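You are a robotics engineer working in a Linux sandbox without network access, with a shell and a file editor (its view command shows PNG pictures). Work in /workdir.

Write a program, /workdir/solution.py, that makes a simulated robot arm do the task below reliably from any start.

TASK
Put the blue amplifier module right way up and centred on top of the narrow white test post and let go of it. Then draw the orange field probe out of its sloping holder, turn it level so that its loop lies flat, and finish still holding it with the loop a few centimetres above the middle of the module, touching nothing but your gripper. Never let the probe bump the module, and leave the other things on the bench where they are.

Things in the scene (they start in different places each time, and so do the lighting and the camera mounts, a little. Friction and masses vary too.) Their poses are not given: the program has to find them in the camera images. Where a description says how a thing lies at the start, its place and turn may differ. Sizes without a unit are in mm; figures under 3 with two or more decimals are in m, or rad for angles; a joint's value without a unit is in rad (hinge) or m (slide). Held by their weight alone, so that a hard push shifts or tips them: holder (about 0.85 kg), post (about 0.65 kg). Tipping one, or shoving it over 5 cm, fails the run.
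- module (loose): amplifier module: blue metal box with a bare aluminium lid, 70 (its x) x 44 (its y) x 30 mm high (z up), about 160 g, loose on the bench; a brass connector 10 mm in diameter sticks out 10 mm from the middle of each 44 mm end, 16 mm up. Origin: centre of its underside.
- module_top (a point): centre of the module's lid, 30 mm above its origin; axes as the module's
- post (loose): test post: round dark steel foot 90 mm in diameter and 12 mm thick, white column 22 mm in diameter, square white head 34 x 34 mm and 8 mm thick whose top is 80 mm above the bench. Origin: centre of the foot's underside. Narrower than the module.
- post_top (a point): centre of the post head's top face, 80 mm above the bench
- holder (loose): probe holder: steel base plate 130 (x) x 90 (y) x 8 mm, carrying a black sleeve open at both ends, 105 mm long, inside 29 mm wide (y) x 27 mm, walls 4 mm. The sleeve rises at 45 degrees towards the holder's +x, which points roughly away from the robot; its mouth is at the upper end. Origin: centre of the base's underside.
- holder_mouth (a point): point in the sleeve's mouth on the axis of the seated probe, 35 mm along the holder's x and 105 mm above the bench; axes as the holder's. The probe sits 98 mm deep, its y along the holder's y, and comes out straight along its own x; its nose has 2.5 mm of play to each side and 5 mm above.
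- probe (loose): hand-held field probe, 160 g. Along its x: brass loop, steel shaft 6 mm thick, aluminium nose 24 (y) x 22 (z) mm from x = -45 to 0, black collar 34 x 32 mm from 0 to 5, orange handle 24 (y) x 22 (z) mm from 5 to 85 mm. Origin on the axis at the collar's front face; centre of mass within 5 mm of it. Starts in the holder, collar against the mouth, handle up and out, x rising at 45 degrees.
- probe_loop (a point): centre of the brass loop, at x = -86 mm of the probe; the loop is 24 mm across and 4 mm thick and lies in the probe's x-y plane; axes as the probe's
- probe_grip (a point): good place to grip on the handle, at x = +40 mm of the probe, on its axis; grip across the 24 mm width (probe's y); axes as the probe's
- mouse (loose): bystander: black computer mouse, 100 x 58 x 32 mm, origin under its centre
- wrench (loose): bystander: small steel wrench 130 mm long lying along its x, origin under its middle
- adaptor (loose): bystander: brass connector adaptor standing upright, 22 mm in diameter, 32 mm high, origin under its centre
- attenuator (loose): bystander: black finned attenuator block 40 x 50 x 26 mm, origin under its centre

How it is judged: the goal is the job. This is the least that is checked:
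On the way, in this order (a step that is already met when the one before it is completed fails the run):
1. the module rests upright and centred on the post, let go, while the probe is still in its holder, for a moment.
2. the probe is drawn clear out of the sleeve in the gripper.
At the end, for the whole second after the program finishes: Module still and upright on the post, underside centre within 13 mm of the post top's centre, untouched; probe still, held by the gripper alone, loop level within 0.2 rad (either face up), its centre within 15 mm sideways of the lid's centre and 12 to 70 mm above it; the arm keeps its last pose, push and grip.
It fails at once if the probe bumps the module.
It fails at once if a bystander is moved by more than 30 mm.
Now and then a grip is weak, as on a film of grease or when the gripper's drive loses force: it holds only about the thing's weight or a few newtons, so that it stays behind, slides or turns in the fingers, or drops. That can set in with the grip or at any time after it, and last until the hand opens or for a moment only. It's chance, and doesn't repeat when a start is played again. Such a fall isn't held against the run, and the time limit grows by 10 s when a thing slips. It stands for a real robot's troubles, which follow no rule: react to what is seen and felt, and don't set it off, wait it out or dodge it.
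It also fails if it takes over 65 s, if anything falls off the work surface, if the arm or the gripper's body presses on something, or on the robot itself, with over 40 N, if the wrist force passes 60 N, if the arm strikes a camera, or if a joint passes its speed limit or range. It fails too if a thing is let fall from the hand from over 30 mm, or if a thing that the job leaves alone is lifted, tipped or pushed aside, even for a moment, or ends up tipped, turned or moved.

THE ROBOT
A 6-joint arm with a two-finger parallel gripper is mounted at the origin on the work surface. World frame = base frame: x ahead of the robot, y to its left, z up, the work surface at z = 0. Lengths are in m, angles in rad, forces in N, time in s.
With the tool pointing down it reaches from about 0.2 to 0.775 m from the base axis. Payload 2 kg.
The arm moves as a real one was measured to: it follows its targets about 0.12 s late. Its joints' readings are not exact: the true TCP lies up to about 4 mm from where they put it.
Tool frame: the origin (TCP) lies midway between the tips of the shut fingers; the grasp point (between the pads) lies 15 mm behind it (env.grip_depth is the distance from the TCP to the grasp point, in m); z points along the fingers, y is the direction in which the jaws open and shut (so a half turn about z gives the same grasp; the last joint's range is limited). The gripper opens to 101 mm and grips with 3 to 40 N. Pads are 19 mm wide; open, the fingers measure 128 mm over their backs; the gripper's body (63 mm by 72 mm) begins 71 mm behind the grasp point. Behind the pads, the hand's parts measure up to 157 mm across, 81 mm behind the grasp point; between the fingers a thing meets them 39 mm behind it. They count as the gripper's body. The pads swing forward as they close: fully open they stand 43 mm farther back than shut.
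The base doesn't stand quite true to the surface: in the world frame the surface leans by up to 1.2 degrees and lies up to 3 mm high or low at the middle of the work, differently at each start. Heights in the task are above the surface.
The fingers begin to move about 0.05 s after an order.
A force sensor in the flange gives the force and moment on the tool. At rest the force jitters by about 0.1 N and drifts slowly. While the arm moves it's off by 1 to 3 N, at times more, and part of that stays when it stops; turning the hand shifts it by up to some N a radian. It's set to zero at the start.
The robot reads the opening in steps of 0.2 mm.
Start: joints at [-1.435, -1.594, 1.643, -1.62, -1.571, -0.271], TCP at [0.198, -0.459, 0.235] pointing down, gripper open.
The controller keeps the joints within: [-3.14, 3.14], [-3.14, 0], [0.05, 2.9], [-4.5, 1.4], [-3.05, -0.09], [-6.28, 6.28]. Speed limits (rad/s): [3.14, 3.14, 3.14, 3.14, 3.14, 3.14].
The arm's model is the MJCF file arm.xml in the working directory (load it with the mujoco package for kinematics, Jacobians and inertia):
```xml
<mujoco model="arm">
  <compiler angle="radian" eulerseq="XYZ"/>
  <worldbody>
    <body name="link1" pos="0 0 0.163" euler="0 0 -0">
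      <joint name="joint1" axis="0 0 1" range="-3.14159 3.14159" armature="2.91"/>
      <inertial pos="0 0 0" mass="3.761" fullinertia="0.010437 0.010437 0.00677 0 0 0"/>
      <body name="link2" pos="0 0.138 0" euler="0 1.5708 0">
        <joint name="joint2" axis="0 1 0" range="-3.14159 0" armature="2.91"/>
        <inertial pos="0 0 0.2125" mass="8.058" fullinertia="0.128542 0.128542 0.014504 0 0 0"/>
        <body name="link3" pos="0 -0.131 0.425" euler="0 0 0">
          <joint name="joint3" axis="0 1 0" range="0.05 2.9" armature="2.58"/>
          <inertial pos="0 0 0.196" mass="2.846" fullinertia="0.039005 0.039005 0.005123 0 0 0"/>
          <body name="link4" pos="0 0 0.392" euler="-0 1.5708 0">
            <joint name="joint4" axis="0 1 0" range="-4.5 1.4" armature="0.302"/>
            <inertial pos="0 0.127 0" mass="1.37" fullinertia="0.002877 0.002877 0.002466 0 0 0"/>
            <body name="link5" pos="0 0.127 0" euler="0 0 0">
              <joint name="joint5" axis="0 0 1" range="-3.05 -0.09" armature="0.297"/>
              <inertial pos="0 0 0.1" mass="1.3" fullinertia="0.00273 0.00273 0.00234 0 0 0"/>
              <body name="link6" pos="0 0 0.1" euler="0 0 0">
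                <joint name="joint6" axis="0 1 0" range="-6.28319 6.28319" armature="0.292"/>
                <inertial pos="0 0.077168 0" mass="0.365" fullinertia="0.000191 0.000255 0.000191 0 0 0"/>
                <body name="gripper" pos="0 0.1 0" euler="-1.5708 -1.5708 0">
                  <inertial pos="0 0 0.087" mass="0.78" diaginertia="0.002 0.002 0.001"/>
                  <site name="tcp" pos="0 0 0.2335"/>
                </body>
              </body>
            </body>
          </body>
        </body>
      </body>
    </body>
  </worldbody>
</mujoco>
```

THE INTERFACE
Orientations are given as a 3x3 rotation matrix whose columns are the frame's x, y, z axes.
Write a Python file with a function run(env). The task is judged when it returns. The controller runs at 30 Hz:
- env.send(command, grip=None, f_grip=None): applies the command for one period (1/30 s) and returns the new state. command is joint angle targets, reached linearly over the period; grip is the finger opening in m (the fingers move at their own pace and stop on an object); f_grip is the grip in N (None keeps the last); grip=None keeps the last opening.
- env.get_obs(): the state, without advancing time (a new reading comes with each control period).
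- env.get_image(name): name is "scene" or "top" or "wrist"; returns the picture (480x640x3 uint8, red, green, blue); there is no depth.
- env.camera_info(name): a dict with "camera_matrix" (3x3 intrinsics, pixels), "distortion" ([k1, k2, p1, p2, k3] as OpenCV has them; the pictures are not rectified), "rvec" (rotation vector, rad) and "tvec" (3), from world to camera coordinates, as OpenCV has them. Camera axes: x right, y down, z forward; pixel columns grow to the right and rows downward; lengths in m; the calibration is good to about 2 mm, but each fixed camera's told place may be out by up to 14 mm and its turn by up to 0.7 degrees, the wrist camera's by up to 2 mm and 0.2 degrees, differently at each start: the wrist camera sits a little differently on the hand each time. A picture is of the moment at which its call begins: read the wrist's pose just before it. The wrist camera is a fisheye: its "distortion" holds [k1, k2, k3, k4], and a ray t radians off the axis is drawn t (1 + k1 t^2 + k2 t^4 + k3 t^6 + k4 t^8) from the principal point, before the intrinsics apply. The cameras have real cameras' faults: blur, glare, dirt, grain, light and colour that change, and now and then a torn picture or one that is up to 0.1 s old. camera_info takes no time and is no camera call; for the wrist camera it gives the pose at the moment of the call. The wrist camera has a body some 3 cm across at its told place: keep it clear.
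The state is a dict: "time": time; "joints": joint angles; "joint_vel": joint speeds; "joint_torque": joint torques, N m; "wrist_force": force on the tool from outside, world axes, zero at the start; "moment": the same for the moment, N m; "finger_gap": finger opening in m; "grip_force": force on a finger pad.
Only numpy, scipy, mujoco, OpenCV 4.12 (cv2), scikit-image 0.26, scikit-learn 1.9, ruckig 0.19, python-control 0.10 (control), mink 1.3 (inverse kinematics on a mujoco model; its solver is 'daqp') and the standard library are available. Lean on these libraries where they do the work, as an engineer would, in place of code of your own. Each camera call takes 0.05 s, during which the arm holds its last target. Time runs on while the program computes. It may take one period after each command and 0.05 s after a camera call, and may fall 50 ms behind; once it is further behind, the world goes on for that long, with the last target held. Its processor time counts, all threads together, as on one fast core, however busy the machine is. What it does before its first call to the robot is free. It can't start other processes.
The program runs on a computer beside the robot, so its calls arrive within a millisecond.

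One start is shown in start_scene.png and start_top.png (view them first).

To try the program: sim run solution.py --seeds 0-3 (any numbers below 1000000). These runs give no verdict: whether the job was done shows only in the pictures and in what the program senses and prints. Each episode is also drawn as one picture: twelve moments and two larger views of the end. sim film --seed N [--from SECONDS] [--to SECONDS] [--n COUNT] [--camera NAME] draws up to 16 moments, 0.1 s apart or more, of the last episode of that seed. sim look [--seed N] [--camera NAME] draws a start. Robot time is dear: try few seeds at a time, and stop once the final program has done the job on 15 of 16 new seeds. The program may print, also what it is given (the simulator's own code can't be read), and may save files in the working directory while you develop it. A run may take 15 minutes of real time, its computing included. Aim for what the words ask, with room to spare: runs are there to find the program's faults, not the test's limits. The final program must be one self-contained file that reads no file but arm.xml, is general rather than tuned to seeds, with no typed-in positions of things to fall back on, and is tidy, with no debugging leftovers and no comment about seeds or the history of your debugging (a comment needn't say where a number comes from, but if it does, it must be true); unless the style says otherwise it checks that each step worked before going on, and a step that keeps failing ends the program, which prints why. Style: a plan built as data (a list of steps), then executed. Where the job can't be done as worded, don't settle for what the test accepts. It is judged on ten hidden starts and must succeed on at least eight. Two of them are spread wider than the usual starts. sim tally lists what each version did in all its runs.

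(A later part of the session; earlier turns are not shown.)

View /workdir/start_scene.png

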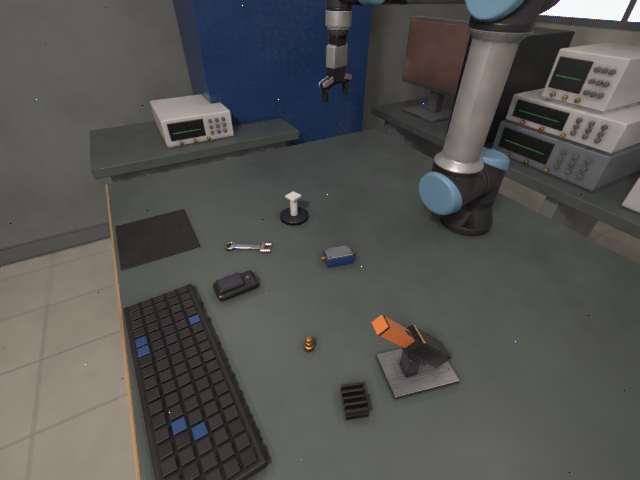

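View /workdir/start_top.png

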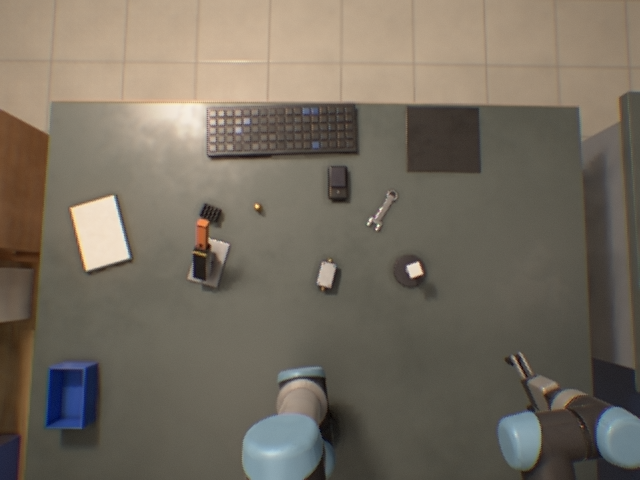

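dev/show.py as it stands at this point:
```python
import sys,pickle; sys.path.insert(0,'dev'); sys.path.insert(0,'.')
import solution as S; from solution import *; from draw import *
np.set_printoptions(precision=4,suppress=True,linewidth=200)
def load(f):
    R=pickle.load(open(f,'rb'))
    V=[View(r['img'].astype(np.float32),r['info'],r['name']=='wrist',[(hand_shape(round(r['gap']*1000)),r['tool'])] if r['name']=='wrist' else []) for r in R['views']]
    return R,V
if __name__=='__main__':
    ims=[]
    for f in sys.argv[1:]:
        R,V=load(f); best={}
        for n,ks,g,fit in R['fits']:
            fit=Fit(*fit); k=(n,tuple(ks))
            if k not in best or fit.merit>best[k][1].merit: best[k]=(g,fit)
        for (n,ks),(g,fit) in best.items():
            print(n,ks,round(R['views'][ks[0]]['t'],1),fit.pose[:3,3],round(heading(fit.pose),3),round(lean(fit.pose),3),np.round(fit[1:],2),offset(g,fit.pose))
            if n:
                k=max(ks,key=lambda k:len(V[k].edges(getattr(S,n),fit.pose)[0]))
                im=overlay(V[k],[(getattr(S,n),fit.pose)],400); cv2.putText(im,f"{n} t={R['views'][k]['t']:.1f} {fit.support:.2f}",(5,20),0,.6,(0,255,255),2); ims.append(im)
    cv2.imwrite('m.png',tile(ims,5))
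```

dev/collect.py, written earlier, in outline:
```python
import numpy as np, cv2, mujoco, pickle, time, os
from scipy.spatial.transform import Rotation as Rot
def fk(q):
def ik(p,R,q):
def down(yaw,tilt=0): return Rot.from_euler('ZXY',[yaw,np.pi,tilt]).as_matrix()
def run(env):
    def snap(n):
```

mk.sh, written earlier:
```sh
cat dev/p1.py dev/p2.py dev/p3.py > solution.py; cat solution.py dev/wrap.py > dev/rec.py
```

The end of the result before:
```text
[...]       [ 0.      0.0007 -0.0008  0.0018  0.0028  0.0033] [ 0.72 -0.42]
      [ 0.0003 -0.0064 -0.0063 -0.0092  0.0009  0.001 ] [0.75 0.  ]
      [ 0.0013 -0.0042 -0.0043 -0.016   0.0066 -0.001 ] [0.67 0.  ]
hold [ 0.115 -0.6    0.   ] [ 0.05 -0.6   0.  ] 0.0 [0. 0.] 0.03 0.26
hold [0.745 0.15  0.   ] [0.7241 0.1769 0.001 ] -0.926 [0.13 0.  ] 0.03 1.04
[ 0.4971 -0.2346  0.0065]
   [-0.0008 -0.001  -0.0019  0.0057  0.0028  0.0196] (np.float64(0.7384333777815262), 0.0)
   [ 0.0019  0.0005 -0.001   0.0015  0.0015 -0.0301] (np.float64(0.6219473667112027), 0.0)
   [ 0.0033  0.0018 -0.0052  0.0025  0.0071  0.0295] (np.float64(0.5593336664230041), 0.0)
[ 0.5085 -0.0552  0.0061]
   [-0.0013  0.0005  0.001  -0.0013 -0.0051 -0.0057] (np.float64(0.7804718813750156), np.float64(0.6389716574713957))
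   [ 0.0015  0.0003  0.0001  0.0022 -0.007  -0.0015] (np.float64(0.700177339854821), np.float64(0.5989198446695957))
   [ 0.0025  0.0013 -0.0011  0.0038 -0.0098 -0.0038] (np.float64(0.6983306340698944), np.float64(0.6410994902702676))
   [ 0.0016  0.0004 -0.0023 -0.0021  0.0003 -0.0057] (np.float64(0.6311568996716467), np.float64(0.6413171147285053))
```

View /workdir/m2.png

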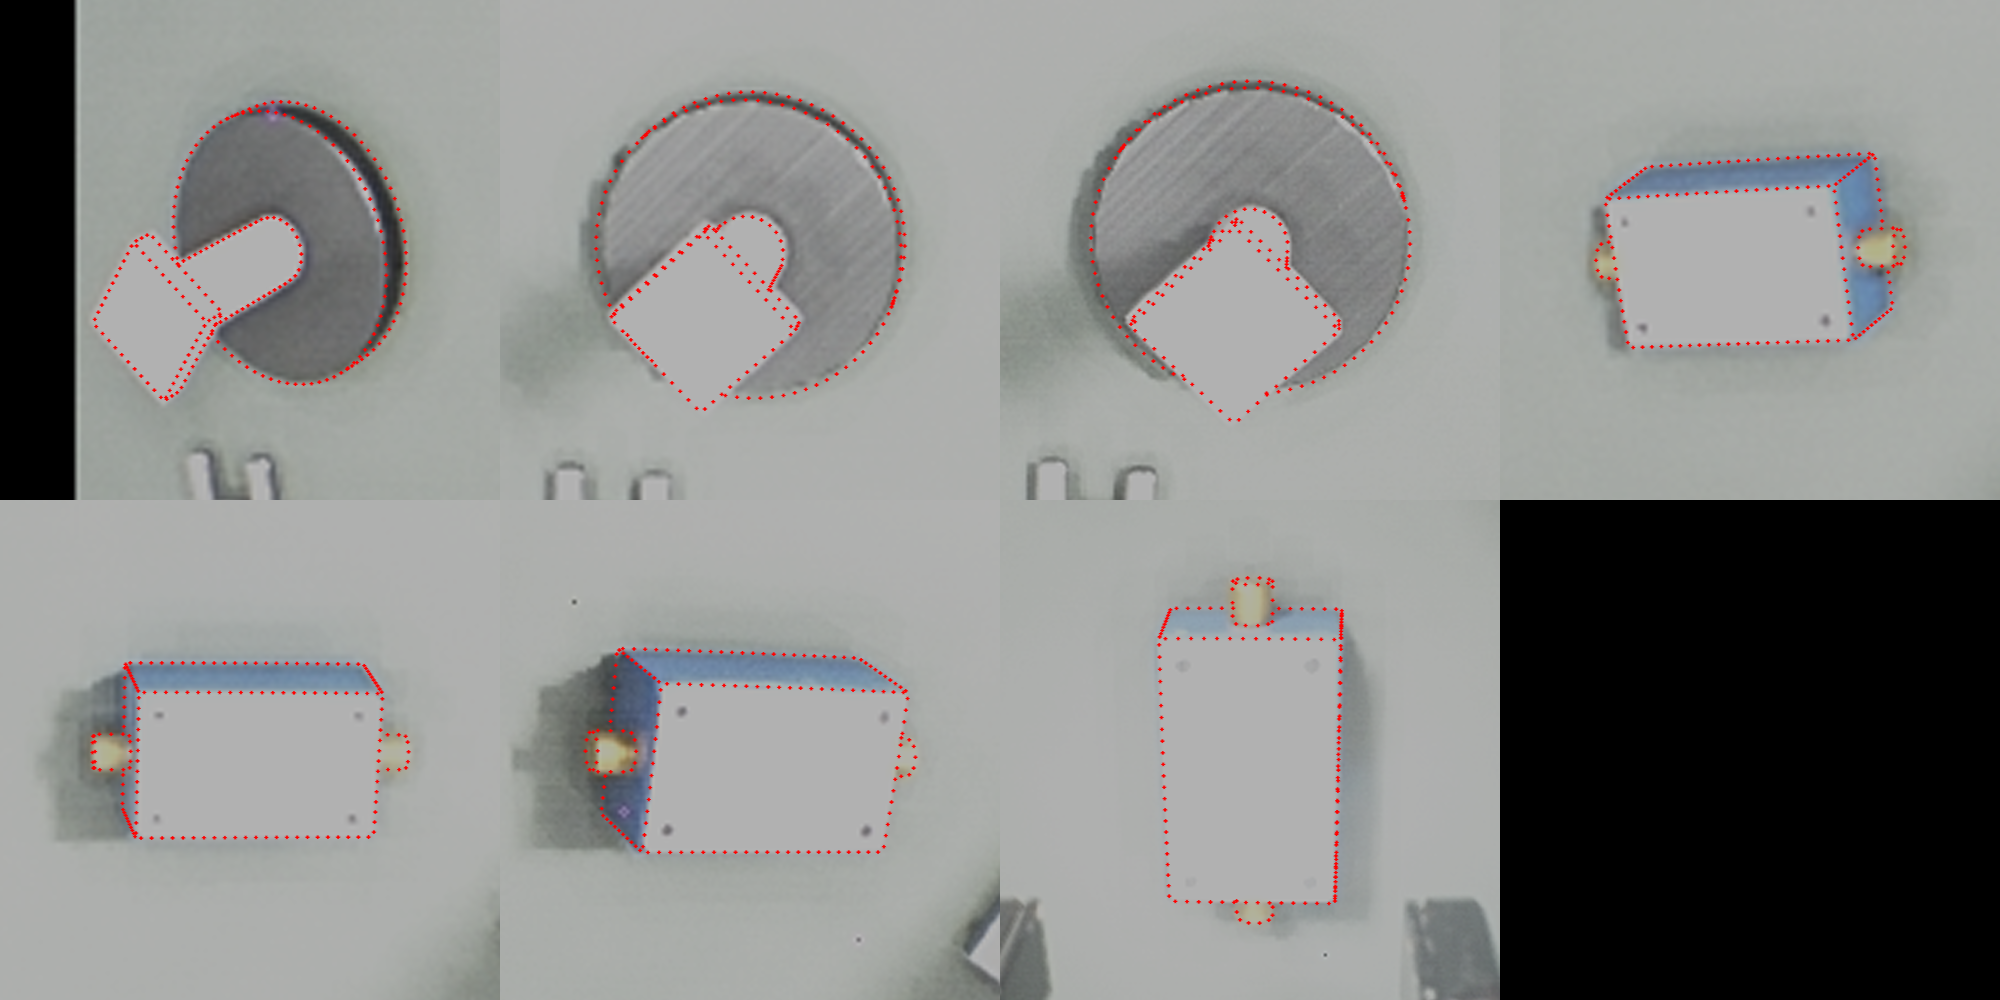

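```bash
cd /workdir; sed -i 's/^MIN_SUPPORT = .*/MIN_SUPPORT = 0.40/' dev/p3.py; sh dev/mk.sh; sim run dev/rec.py --seeds 0 | tee out.txt; python dev/show.py $(grep -o 'data/r.*pkl' out.txt); cp $(grep -o '/workdir/pics/film.*png' out.txt) f.png
```

View /workdir/m.png

View /workdir/f.png

```text
seed 0: ran (24.76 s, 1.01 s of it while the program computed)
  peaks (forces smoothed over 0.04 s; joint_speed as a share of its limit): {'wrist_N': 10.5, 'joint_speed': 0.74}
  printed:
    0.0 survey
    5.9 measure_post
    6.8 grasp_module
    10.3 lift_module
    11.2 carry_module
    14.2 place_module
    17.0 check_module
    on post [-0.0006  0.0006  0.0791] 0.0086142462845978
    17.8 grasp_probe
    20.8 draw_probe
    moved 0.0050012212829677995
    23.4 carry_probe
    FAIL there is no clear way to the next pose
    end 23.4083
    data/r17405447048.pkl
seed 0 drawn, picture: /workdir/pics/film_6_0.png
1 run
POST (2, 3) 3.7 [ 0.4971 -0.2346  0.0065] 0.732 0.005 [0.59 0.  ] [ 0.0001  0.0054  0.0065  0.0046 -0.0019 -0.0676]
LOADED_HOLDER (2, 3) 3.7 [0.5369 0.1003 0.007 ] -0.519 0.014 [ 0.64 -0.64] [-0.0003 -0.0003  0.007  -0.0007 -0.0143 -0.0458]
MODULE (2, 3) 3.7 [ 0.5085 -0.0552  0.0062] 1.582 0.002 [0.59 0.63] [-0.0025 -0.0022  0.0062 -0.002  -0.0013  0.0219]
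POST (4,) 6.7 [ 0.5004 -0.2328  0.0012] 0.776 0.01 [0.55 0.  ] [ 0.0021 -0.0006 -0.0053  0.0046  0.0057  0.0439]
MODULE (5,) 8.7 [ 0.5101 -0.0547  0.0042] 1.58 0.004 [0.66 0.65] [ 0.0004 -0.0006 -0.002  -0.0017  0.003  -0.0019]
MODULE (6,) 11.1 [ 0.5108 -0.0561  0.0196] 1.581 0.011 [0.61 0.38] [ 0.0009 -0.0014 -0.0044  0.0141 -0.0019  0.0013]
MODULE (7,) 14.1 [ 0.5004 -0.2336  0.1055] -3.141 0.025 [0.67 0.81] [-0.0003  0.     -0.0005  0.0002  0.0191  0.0005]
MODULE (8,) 17.6 [ 0.4999 -0.2335  0.0803] 3.14 0.018 [0.7  0.78] [-0.0011  0.0002  0.0027  0.0092 -0.0001 -0.0019]
LOADED_HOLDER (9,) 18.9 [0.5366 0.1025 0.0024] -0.516 0.009 [ 0.75 -1.  ] [-0.0003 -0.0002 -0.0046  0.0054  0.0064  0.0029]
PROBE (10,) 23.3 [0.6408 0.0429 0.2004] -0.518 0.811 [0.43 0.29] [-0.0003  0.0014  0.0029 -0.0131 -0.0173  0.0025]
```

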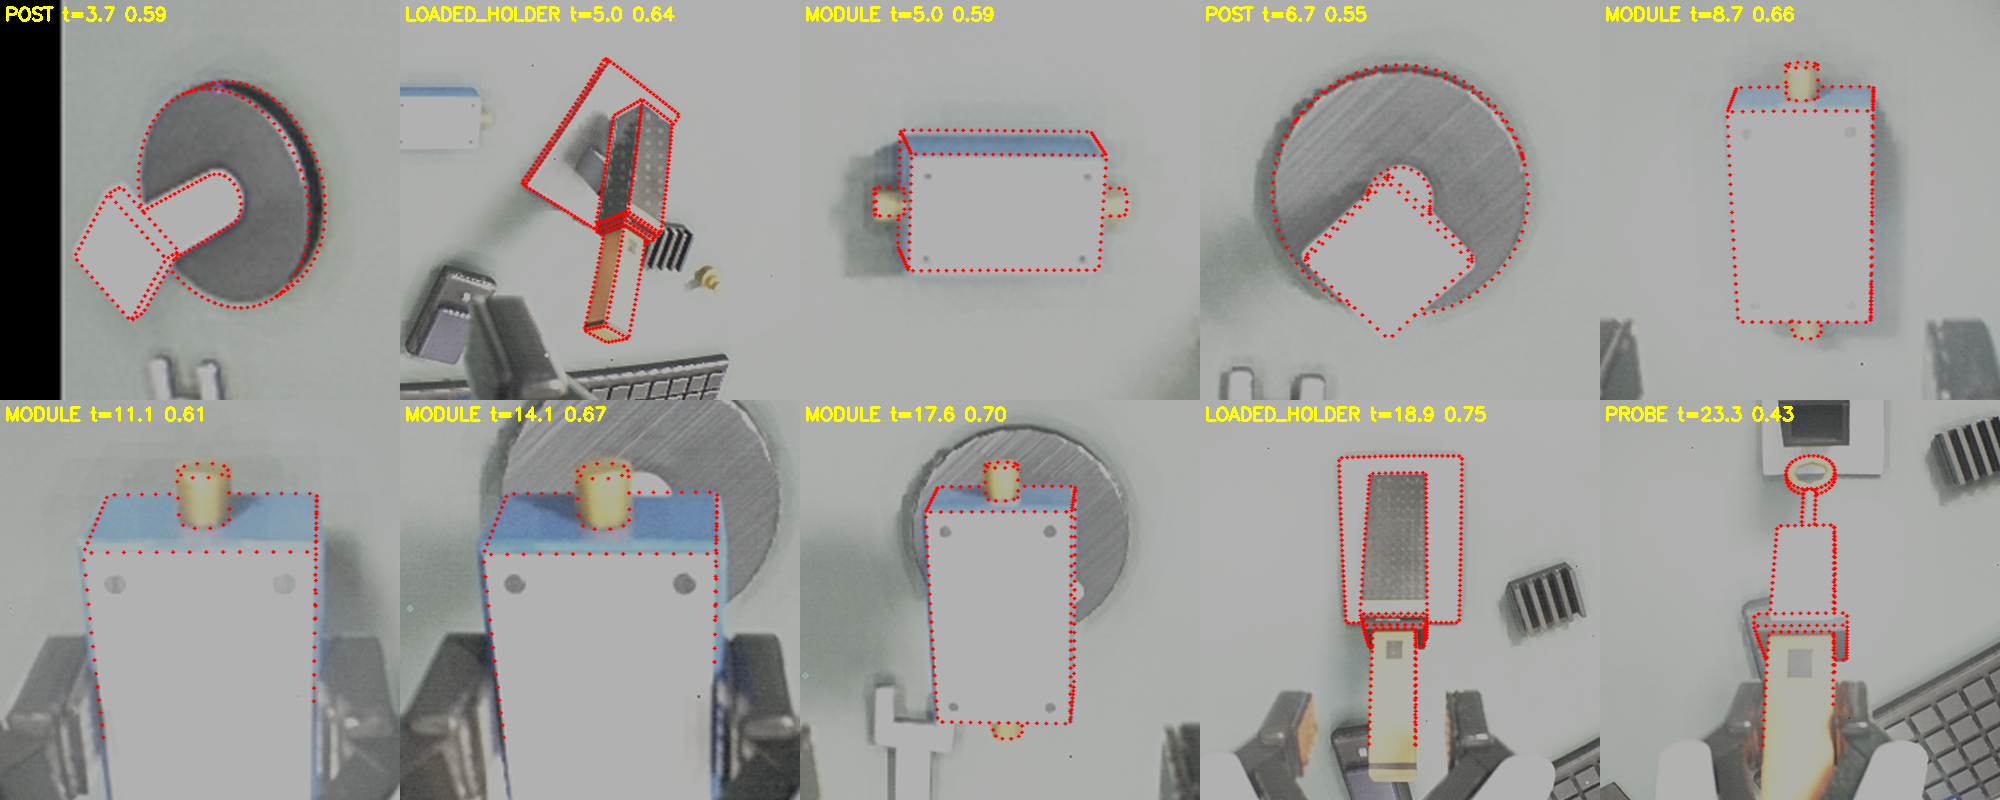

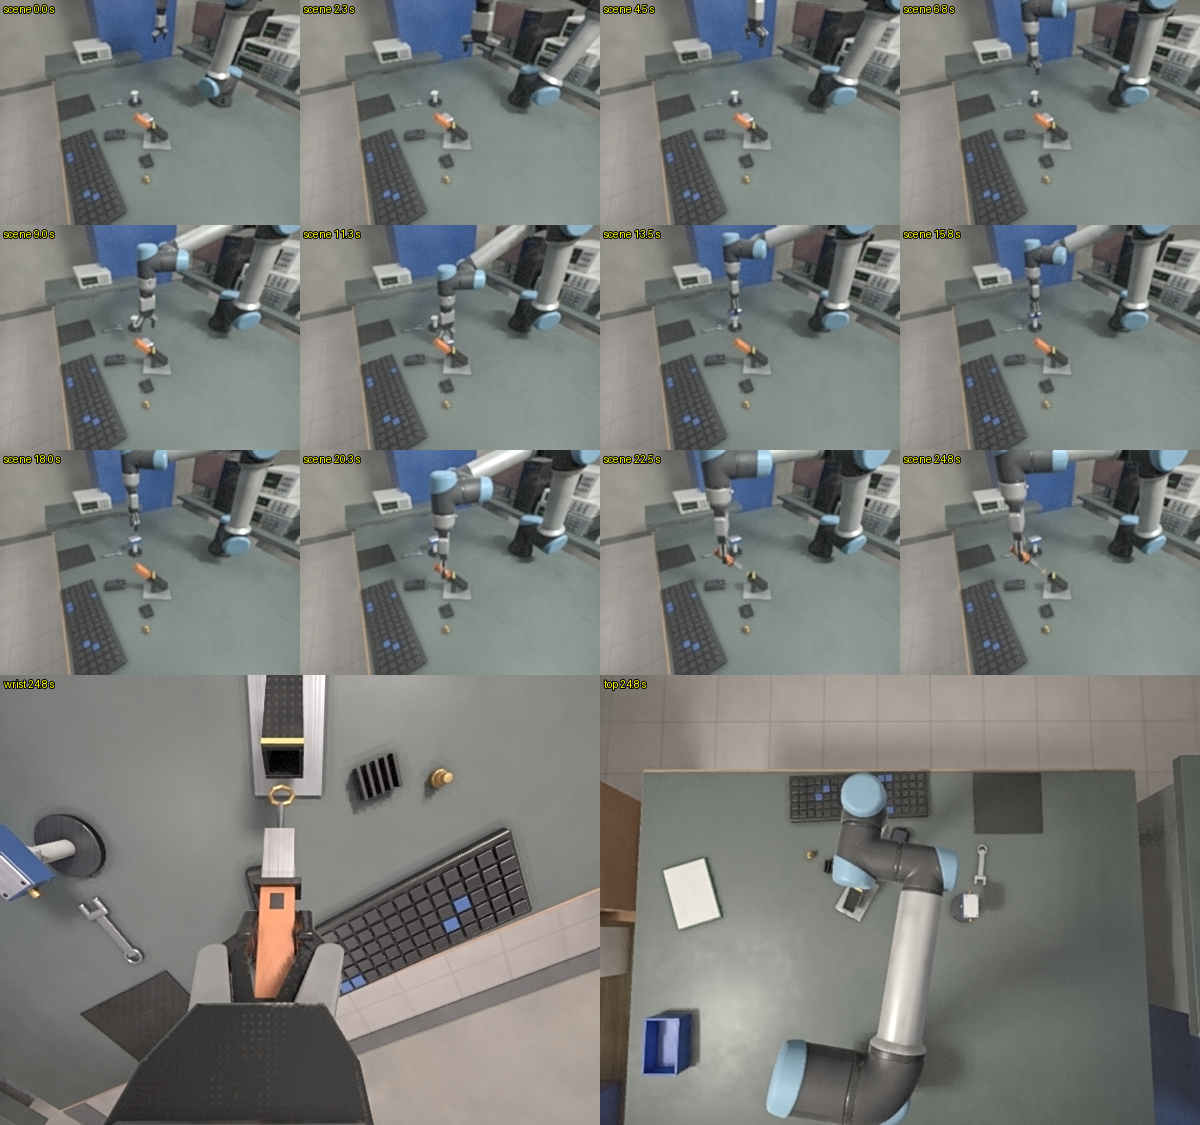

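```bash
cd /workdir; cat > dev/log.py <<'E'
import sys,pickle; sys.path.insert(0,'dev')
import numpy as np; from collect import fk
np.set_printoptions(precision=4,suppress=True,linewidth=200)
R=pickle.load(open(sys.argv[1],'rb')); a,b,k=float(sys.argv[2]),float(sys.argv[3]),int(sys.argv[4])
for c,o in R['log'][::k]:
    if a<=o['time']<=b: print(f"{o['time']:.2f}",fk(o['joints'])[0],f"{fk(c)[0][2]:.4f}",o['wrist_force'].round(1),o['moment'].round(2),f"{o['finger_gap']:.4f} {o['grip_force']:.1f}")
E
f=data/r17405447048.pkl; python dev/log.py $f 9.5 11.2 3;echo; python dev/log.py $f 14.6 16.6 2; echo; python dev/log.py $f 19.5 24 3
python - <<'E'
import sys; sys.path.insert(0,'dev')
from show import *
R,V=load('data/r17405447048.pkl')
class Env:
    grip_depth=.015
    def get_obs(s): return R['log'][-1][1]
    def camera_info(s,n): return R['views'][-1]['info']
r=Robot(Env()); F={n:f[0] for n,_,_,f in R['fits']}
j=Job(r,{POST:F['POST'],MODULE:F['MODULE'],HOLDER:F['LOADED_HOLDER']},PROBE,inverse(r.tool)@F['PROBE']); r.opening=0
for yaw in np.arange(-2.5,3,.5):
    g=hover_pose(j,yaw,.08); k=r.line(r.command,g)
    print(yaw,g[:3,3],j.clearance(g,.024),None if k is None else (k[-1],min(j.clearance(r.forward(q),.024) for q in k)))
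E
```

```text
9.58 [ 0.5103 -0.0546  0.0374] 0.0276 [ -7.2 -17.9   1. ] [-0.61  0.26  0.19] 0.0621 0.0
9.68 [ 0.5103 -0.0547  0.0281] 0.0165 [ -6.8 -18.2   0.7] [-0.63  0.24  0.18] 0.0621 0.0
9.78 [ 0.5101 -0.0546  0.0178] 0.0096 [ -7.4 -17.9  -0.1] [-0.62  0.25  0.18] 0.0621 0.0
9.88 [ 0.5099 -0.0546  0.011 ] 0.0082 [ -7.6 -18.3  -0.4] [-0.61  0.27  0.19] 0.0621 0.0
9.98 [ 0.51   -0.0546  0.0086] 0.0082 [ -7.6 -17.8   0.1] [-0.61  0.25  0.18] 0.0621 0.0
10.08 [ 0.51   -0.0546  0.0082] 0.0082 [ -7.3 -17.8   0.1] [-0.61  0.24  0.18] 0.0570 0.0
10.18 [ 0.51   -0.0546  0.0081] 0.0082 [ -7.3 -17.7   0.1] [-0.56  0.24  0.19] 0.0444 0.0
10.28 [ 0.5104 -0.0547  0.0085] 0.0082 [ -7.4 -17.5   5.1] [-0.52  0.43  0.19] 0.0428 38.4
10.38 [ 0.5104 -0.0547  0.0085] 0.0087 [ -7.5 -18.    4.2] [-0.57  0.31  0.2 ] 0.0428 38.4
10.48 [ 0.5099 -0.0546  0.0091] 0.0140 [ -7.1 -17.9  -2.4] [-0.58  0.28  0.19] 0.0428 38.5
10.58 [ 0.5098 -0.0545  0.0139] 0.0223 [ -7.4 -18.1  -2.2] [-0.6   0.25  0.19] 0.0428 38.5
10.68 [ 0.51   -0.0546  0.0213] 0.0276 [ -6.7 -18.   -1.1] [-0.61  0.24  0.19] 0.0428 38.5
10.78 [ 0.5101 -0.0547  0.0264] 0.0282 [ -7.9 -18.4  -1.5] [-0.6   0.25  0.18] 0.0428 38.5
10.88 [ 0.5101 -0.0546  0.0278] 0.0282 [ -7.5 -17.8  -1.6] [-0.59  0.25  0.19] 0.0428 38.5
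10.98 [ 0.51   -0.0546  0.028 ] 0.0282 [ -7.1 -17.8  -2.2] [-0.6   0.23  0.18] 0.0428 38.5

14.62 [ 0.4991 -0.2344  0.0998] 0.0971 [  6.3 -15.4  -2. ] [-0.52 -0.12  0.09] 0.0428 38.6
14.68 [ 0.4991 -0.2344  0.0978] 0.0971 [  6.2 -14.8  -1.9] [-0.52 -0.14  0.08] 0.0428 38.6
14.75 [ 0.4991 -0.2344  0.0971] 0.0971 [  6.1 -15.2  -1.5] [-0.53 -0.14  0.08] 0.0428 38.6
14.82 [ 0.4992 -0.2344  0.0969] 0.0971 [  6.3 -15.1  -1.5] [-0.54 -0.15  0.08] 0.0428 38.6
14.88 [ 0.4992 -0.2345  0.0969] 0.0971 [  6.2 -15.1  -1.6] [-0.54 -0.15  0.08] 0.0428 38.6
14.95 [ 0.4992 -0.2345  0.0969] 0.0967 [  6.3 -15.1  -1.6] [-0.53 -0.14  0.08] 0.0428 38.6
15.02 [ 0.4993 -0.2345  0.0967] 0.0961 [  6.  -15.3  -1.4] [-0.54 -0.15  0.08] 0.0428 38.6
15.08 [ 0.4993 -0.2345  0.0962] 0.0954 [  6.  -14.7  -1.2] [-0.52 -0.14  0.08] 0.0428 38.6
15.15 [ 0.4992 -0.2345  0.0956] 0.0948 [  5.7 -15.   -1.4] [-0.53 -0.13  0.08] 0.0428 38.6
15.22 [ 0.4992 -0.2345  0.095 ] 0.0941 [  6.4 -15.2  -1.4] [-0.54 -0.13  0.09] 0.0428 38.6
15.28 [ 0.4992 -0.2345  0.0943] 0.0934 [  6.5 -15.   -1.3] [-0.53 -0.16  0.09] 0.0428 38.6
15.35 [ 0.4992 -0.2345  0.0937] 0.0928 [  6.4 -15.5  -1.3] [-0.53 -0.15  0.08] 0.0428 38.6
15.42 [ 0.4992 -0.2345  0.093 ] 0.0921 [  5.8 -15.4  -1.2] [-0.54 -0.15  0.09] 0.0428 38.6
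15.48 [ 0.4992 -0.2345  0.0924] 0.0915 [  5.9 -15.1  -1.1] [-0.55 -0.13  0.08] 0.0428 38.6
15.55 [ 0.4992 -0.2345  0.0917] 0.0908 [  6.2 -15.7  -1.7] [-0.54 -0.16  0.08] 0.0428 38.6
15.62 [ 0.4992 -0.2345  0.0911] 0.0902 [  6.9 -15.4  -1.1] [-0.54 -0.15  0.08] 0.0428 38.6
15.68 [ 0.4992 -0.2345  0.0904] 0.0895 [  7.1 -15.1  -1.5] [-0.54 -0.15  0.08] 0.0428 38.6
15.75 [ 0.4992 -0.2345  0.0897] 0.0889 [  6.9 -15.3  -1.6] [-0.52 -0.16  0.08] 0.0428 38.6
15.82 [ 0.4992 -0.2345  0.0891] 0.0882 [  6.4 -15.1  -1.2] [-0.53 -0.15  0.07] 0.0428 38.6
15.88 [ 0.4992 -0.2345  0.0884] 0.0875 [  6.6 -15.1  -1.5] [-0.53 -0.15  0.07] 0.0428 38.6
15.95 [ 0.4992 -0.2345  0.0878] 0.0869 [  6.4 -14.6  -1.4] [-0.53 -0.14  0.08] 0.0428 38.6
16.02 [ 0.4992 -0.2345  0.0871] 0.0862 [  6.2 -15.   -1.3] [-0.54 -0.14  0.08] 0.0428 38.6
16.08 [ 0.4993 -0.2345  0.0866] 0.0856 [  5.8 -14.    4.5] [-0.08  0.12  0.08] 0.0428 39.1
16.15 [ 0.4995 -0.2346  0.0864] 0.0859 [  4.3 -13.1  11.8] [0.21 0.62 0.09] 0.0428 40.0
16.22 [ 0.4995 -0.2347  0.0865] 0.0866 [  4.8 -14.2   7.5] [-0.19  0.41  0.09] 0.0428 39.5
16.28 [ 0.4994 -0.2345  0.0865] 0.0866 [  6.  -14.9   0.4] [-0.53 -0.14  0.07] 0.0479 0.0
16.35 [ 0.4993 -0.2345  0.0865] 0.0866 [  6.2 -14.9   0.8] [-0.55 -0.15  0.08] 0.0564 0.0
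16.42 [ 0.4993 -0.2345  0.0865] 0.0866 [  6.2 -15.4   0.8] [-0.53 -0.15  0.07] 0.0648 0.0
16.48 [ 0.4993 -0.2345  0.0866] 0.0866 [  6.3 -15.3   0.8] [-0.53 -0.16  0.09] 0.0730 0.0
16.55 [ 0.4993 -0.2345  0.0866] 0.0866 [  6.1 -14.7   0.6] [-0.53 -0.17  0.08] 0.0739 0.0

19.59 [0.5845 0.0735 0.169 ] 0.1665 [  3.  -18.2  -1.1] [-0.7  -0.15  0.14] 0.0501 0.0
19.69 [0.5863 0.0728 0.1664] 0.1635 [  2.5 -18.6   0.4] [-0.65 -0.07  0.14] 0.0501 0.0
19.79 [0.5867 0.0727 0.1632] 0.1562 [  2.1 -18.2   0.7] [-0.64 -0.08  0.13] 0.0501 0.0
19.89 [0.5869 0.0727 0.1564] 0.1456 [  1.9 -18.8   0.7] [-0.64 -0.07  0.14] 0.0501 0.0
19.99 [0.587  0.0728 0.1463] 0.1340 [  3.2 -18.5   0.7] [-0.64 -0.07  0.14] 0.0501 0.0
20.09 [0.587  0.0728 0.1351] 0.1243 [  3.1 -18.9  -0.2] [-0.64 -0.08  0.14] 0.0501 0.0
20.19 [0.587  0.0729 0.1256] 0.1185 [  2.7 -18.6   0.5] [-0.65 -0.07  0.14] 0.0501 0.0
20.29 [0.5869 0.0729 0.1195] 0.1168 [  2.6 -18.5   0. ] [-0.65 -0.08  0.14] 0.0501 0.0
20.39 [0.587  0.0729 0.1172] 0.1167 [  2.6 -18.6   0.4] [-0.66 -0.07  0.14] 0.0501 0.0
20.49 [0.5871 0.0729 0.1168] 0.1167 [  2.5 -18.6   0. ] [-0.65 -0.09  0.15] 0.0488 0.0
20.59 [0.5871 0.0729 0.1167] 0.1167 [  3.2 -18.7   0.2] [-0.65 -0.08  0.14] 0.0365 0.0
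20.69 [0.5871 0.0729 0.1167] 0.1167 [  3.5 -17.4   2.8] [-0.33 -0.4   0.12] 0.0239 3.2
20.79 [0.5872 0.0729 0.1169] 0.1167 [  2.3 -18.6   2.7] [-0.61  0.15  0.14] 0.0231 35.9
20.89 [0.5872 0.0729 0.1169] 0.1173 [  2.2 -18.6   2.4] [-0.59  0.14  0.13] 0.0231 35.9
20.99 [0.5872 0.0727 0.1175] 0.1204 [  2.5 -18.6  -1.7] [-0.66 -0.11  0.14] 0.0231 35.4
21.09 [0.5879 0.0723 0.1197] 0.1210 [  3.1 -18.6  -1.5] [-0.66 -0.13  0.14] 0.0231 35.4
21.19 [0.5882 0.0722 0.1207] 0.1212 [  2.7 -18.5  -1.5] [-0.66 -0.1   0.13] 0.0231 35.4
21.29 [0.5885 0.072  0.1211] 0.1223 [  2.6 -17.9  -2.1] [-0.64 -0.08  0.13] 0.0231 35.4
21.39 [0.5893 0.0715 0.1222] 0.1245 [  2.1 -18.1  -1.8] [-0.64 -0.08  0.15] 0.0231 35.4
21.49 [0.5912 0.0705 0.1243] 0.1280 [  1.8 -18.   -2.4] [-0.62 -0.08  0.15] 0.0231 35.4
21.59 [0.5941 0.0688 0.1277] 0.1329 [  2.2 -18.1  -2.4] [-0.64 -0.08  0.15] 0.0231 35.4
21.69 [0.5982 0.0664 0.1325] 0.1390 [  1.7 -17.9  -1.7] [-0.62 -0.06  0.13] 0.0231 35.4
21.79 [0.6034 0.0634 0.1385] 0.1462 [  2.2 -17.3  -1.7] [-0.63 -0.08  0.13] 0.0231 35.4
21.89 [0.6094 0.0599 0.1455] 0.1541 [  2.3 -18.8  -2.2] [-0.65 -0.08  0.15] 0.0231 35.4
21.99 [0.6162 0.056  0.1533] 0.1625 [  2.3 -18.5  -1.4] [-0.66 -0.1   0.13] 0.0231 35.4
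22.09 [0.6233 0.0519 0.1617] 0.1710 [  2.4 -18.7  -1.5] [-0.65 -0.09  0.13] 0.0231 35.4
22.19 [0.6305 0.0478 0.1701] 0.1791 [  2.5 -17.6  -2.5] [-0.65 -0.11  0.12] 0.0231 35.4
22.29 [0.6375 0.0437 0.1782] 0.1866 [  2.3 -18.2  -1.9] [-0.66 -0.12  0.14] 0.0231 35.4
22.39 [0.6439 0.04   0.1857] 0.1931 [  2.1 -17.8  -2.2] [-0.66 -0.12  0.13] 0.0231 35.4
22.49 [0.6495 0.0368 0.1922] 0.1984 [  1.9 -18.3  -1.9] [-0.66 -0.12  0.13] 0.0231 35.4
22.59 [0.6542 0.0341 0.1976] 0.2024 [  1.9 -18.3  -1.1] [-0.67 -0.12  0.14] 0.0231 35.4
22.69 [0.6577 0.0321 0.2017] 0.2050 [  2.3 -18.5  -1.4] [-0.66 -0.14  0.14] 0.0231 35.4
22.79 [0.66   0.0307 0.2044] 0.2064 [  2.6 -18.2  -2. ] [-0.66 -0.12  0.13] 0.0231 35.4
22.89 [0.6613 0.0299 0.2059] 0.2069 [  2.8 -17.7  -1.6] [-0.65 -0.13  0.14] 0.0231 35.4
22.99 [0.6618 0.0296 0.2065] 0.2069 [  2.3 -18.1  -1.9] [-0.66 -0.11  0.14] 0.0231 35.4
23.09 [0.662  0.0296 0.2067] 0.2069 [  2.5 -18.4  -1.8] [-0.65 -0.09  0.14] 0.0231 35.4
23.19 [0.662  0.0296 0.2067] 0.2069 [  2.4 -18.5  -1.5] [-0.66 -0.1   0.14] 0.0231 35.4
-2.5 [ 0.3566 -0.3565  0.1393] 0.042899813829665435 (array([-1.5132, -1.4167,  1.8465, -1.4809, -0.9222,  3.954 ]), np.float64(0.01459785818798616))
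-2.0 [ 0.4285 -0.4153  0.1393] 0.043012786979030465 (array([-1.283 , -0.9739,  1.1869, -1.1187, -1.0739,  3.6877]), np.float64(0.02175205795399028))
-1.5 [ 0.5198 -0.4324  0.1393] 0.046189626342954745 None
-1.0 [ 0.6081 -0.4036  0.1393] 0.04319693927355314 None
-0.5 [ 0.6719 -0.3361  0.1393] 0.043100186170334544 None
0.0 [ 0.6954 -0.2462  0.1393] 0.04294847396810473 None
0.5 [ 0.673  -0.156   0.1393] 0.04287531816219006 None
1.0 [ 0.6101 -0.0877  0.1393] 0.04266558051661086 None
1.5 [ 0.5221 -0.0579  0.1393] 0.03919348016169262 None
2.0 [ 0.4306 -0.0738  0.1393] 0.04273520121367316 None
2.5 [ 0.358  -0.1318  0.1393] 0.04131388811729465 None
```

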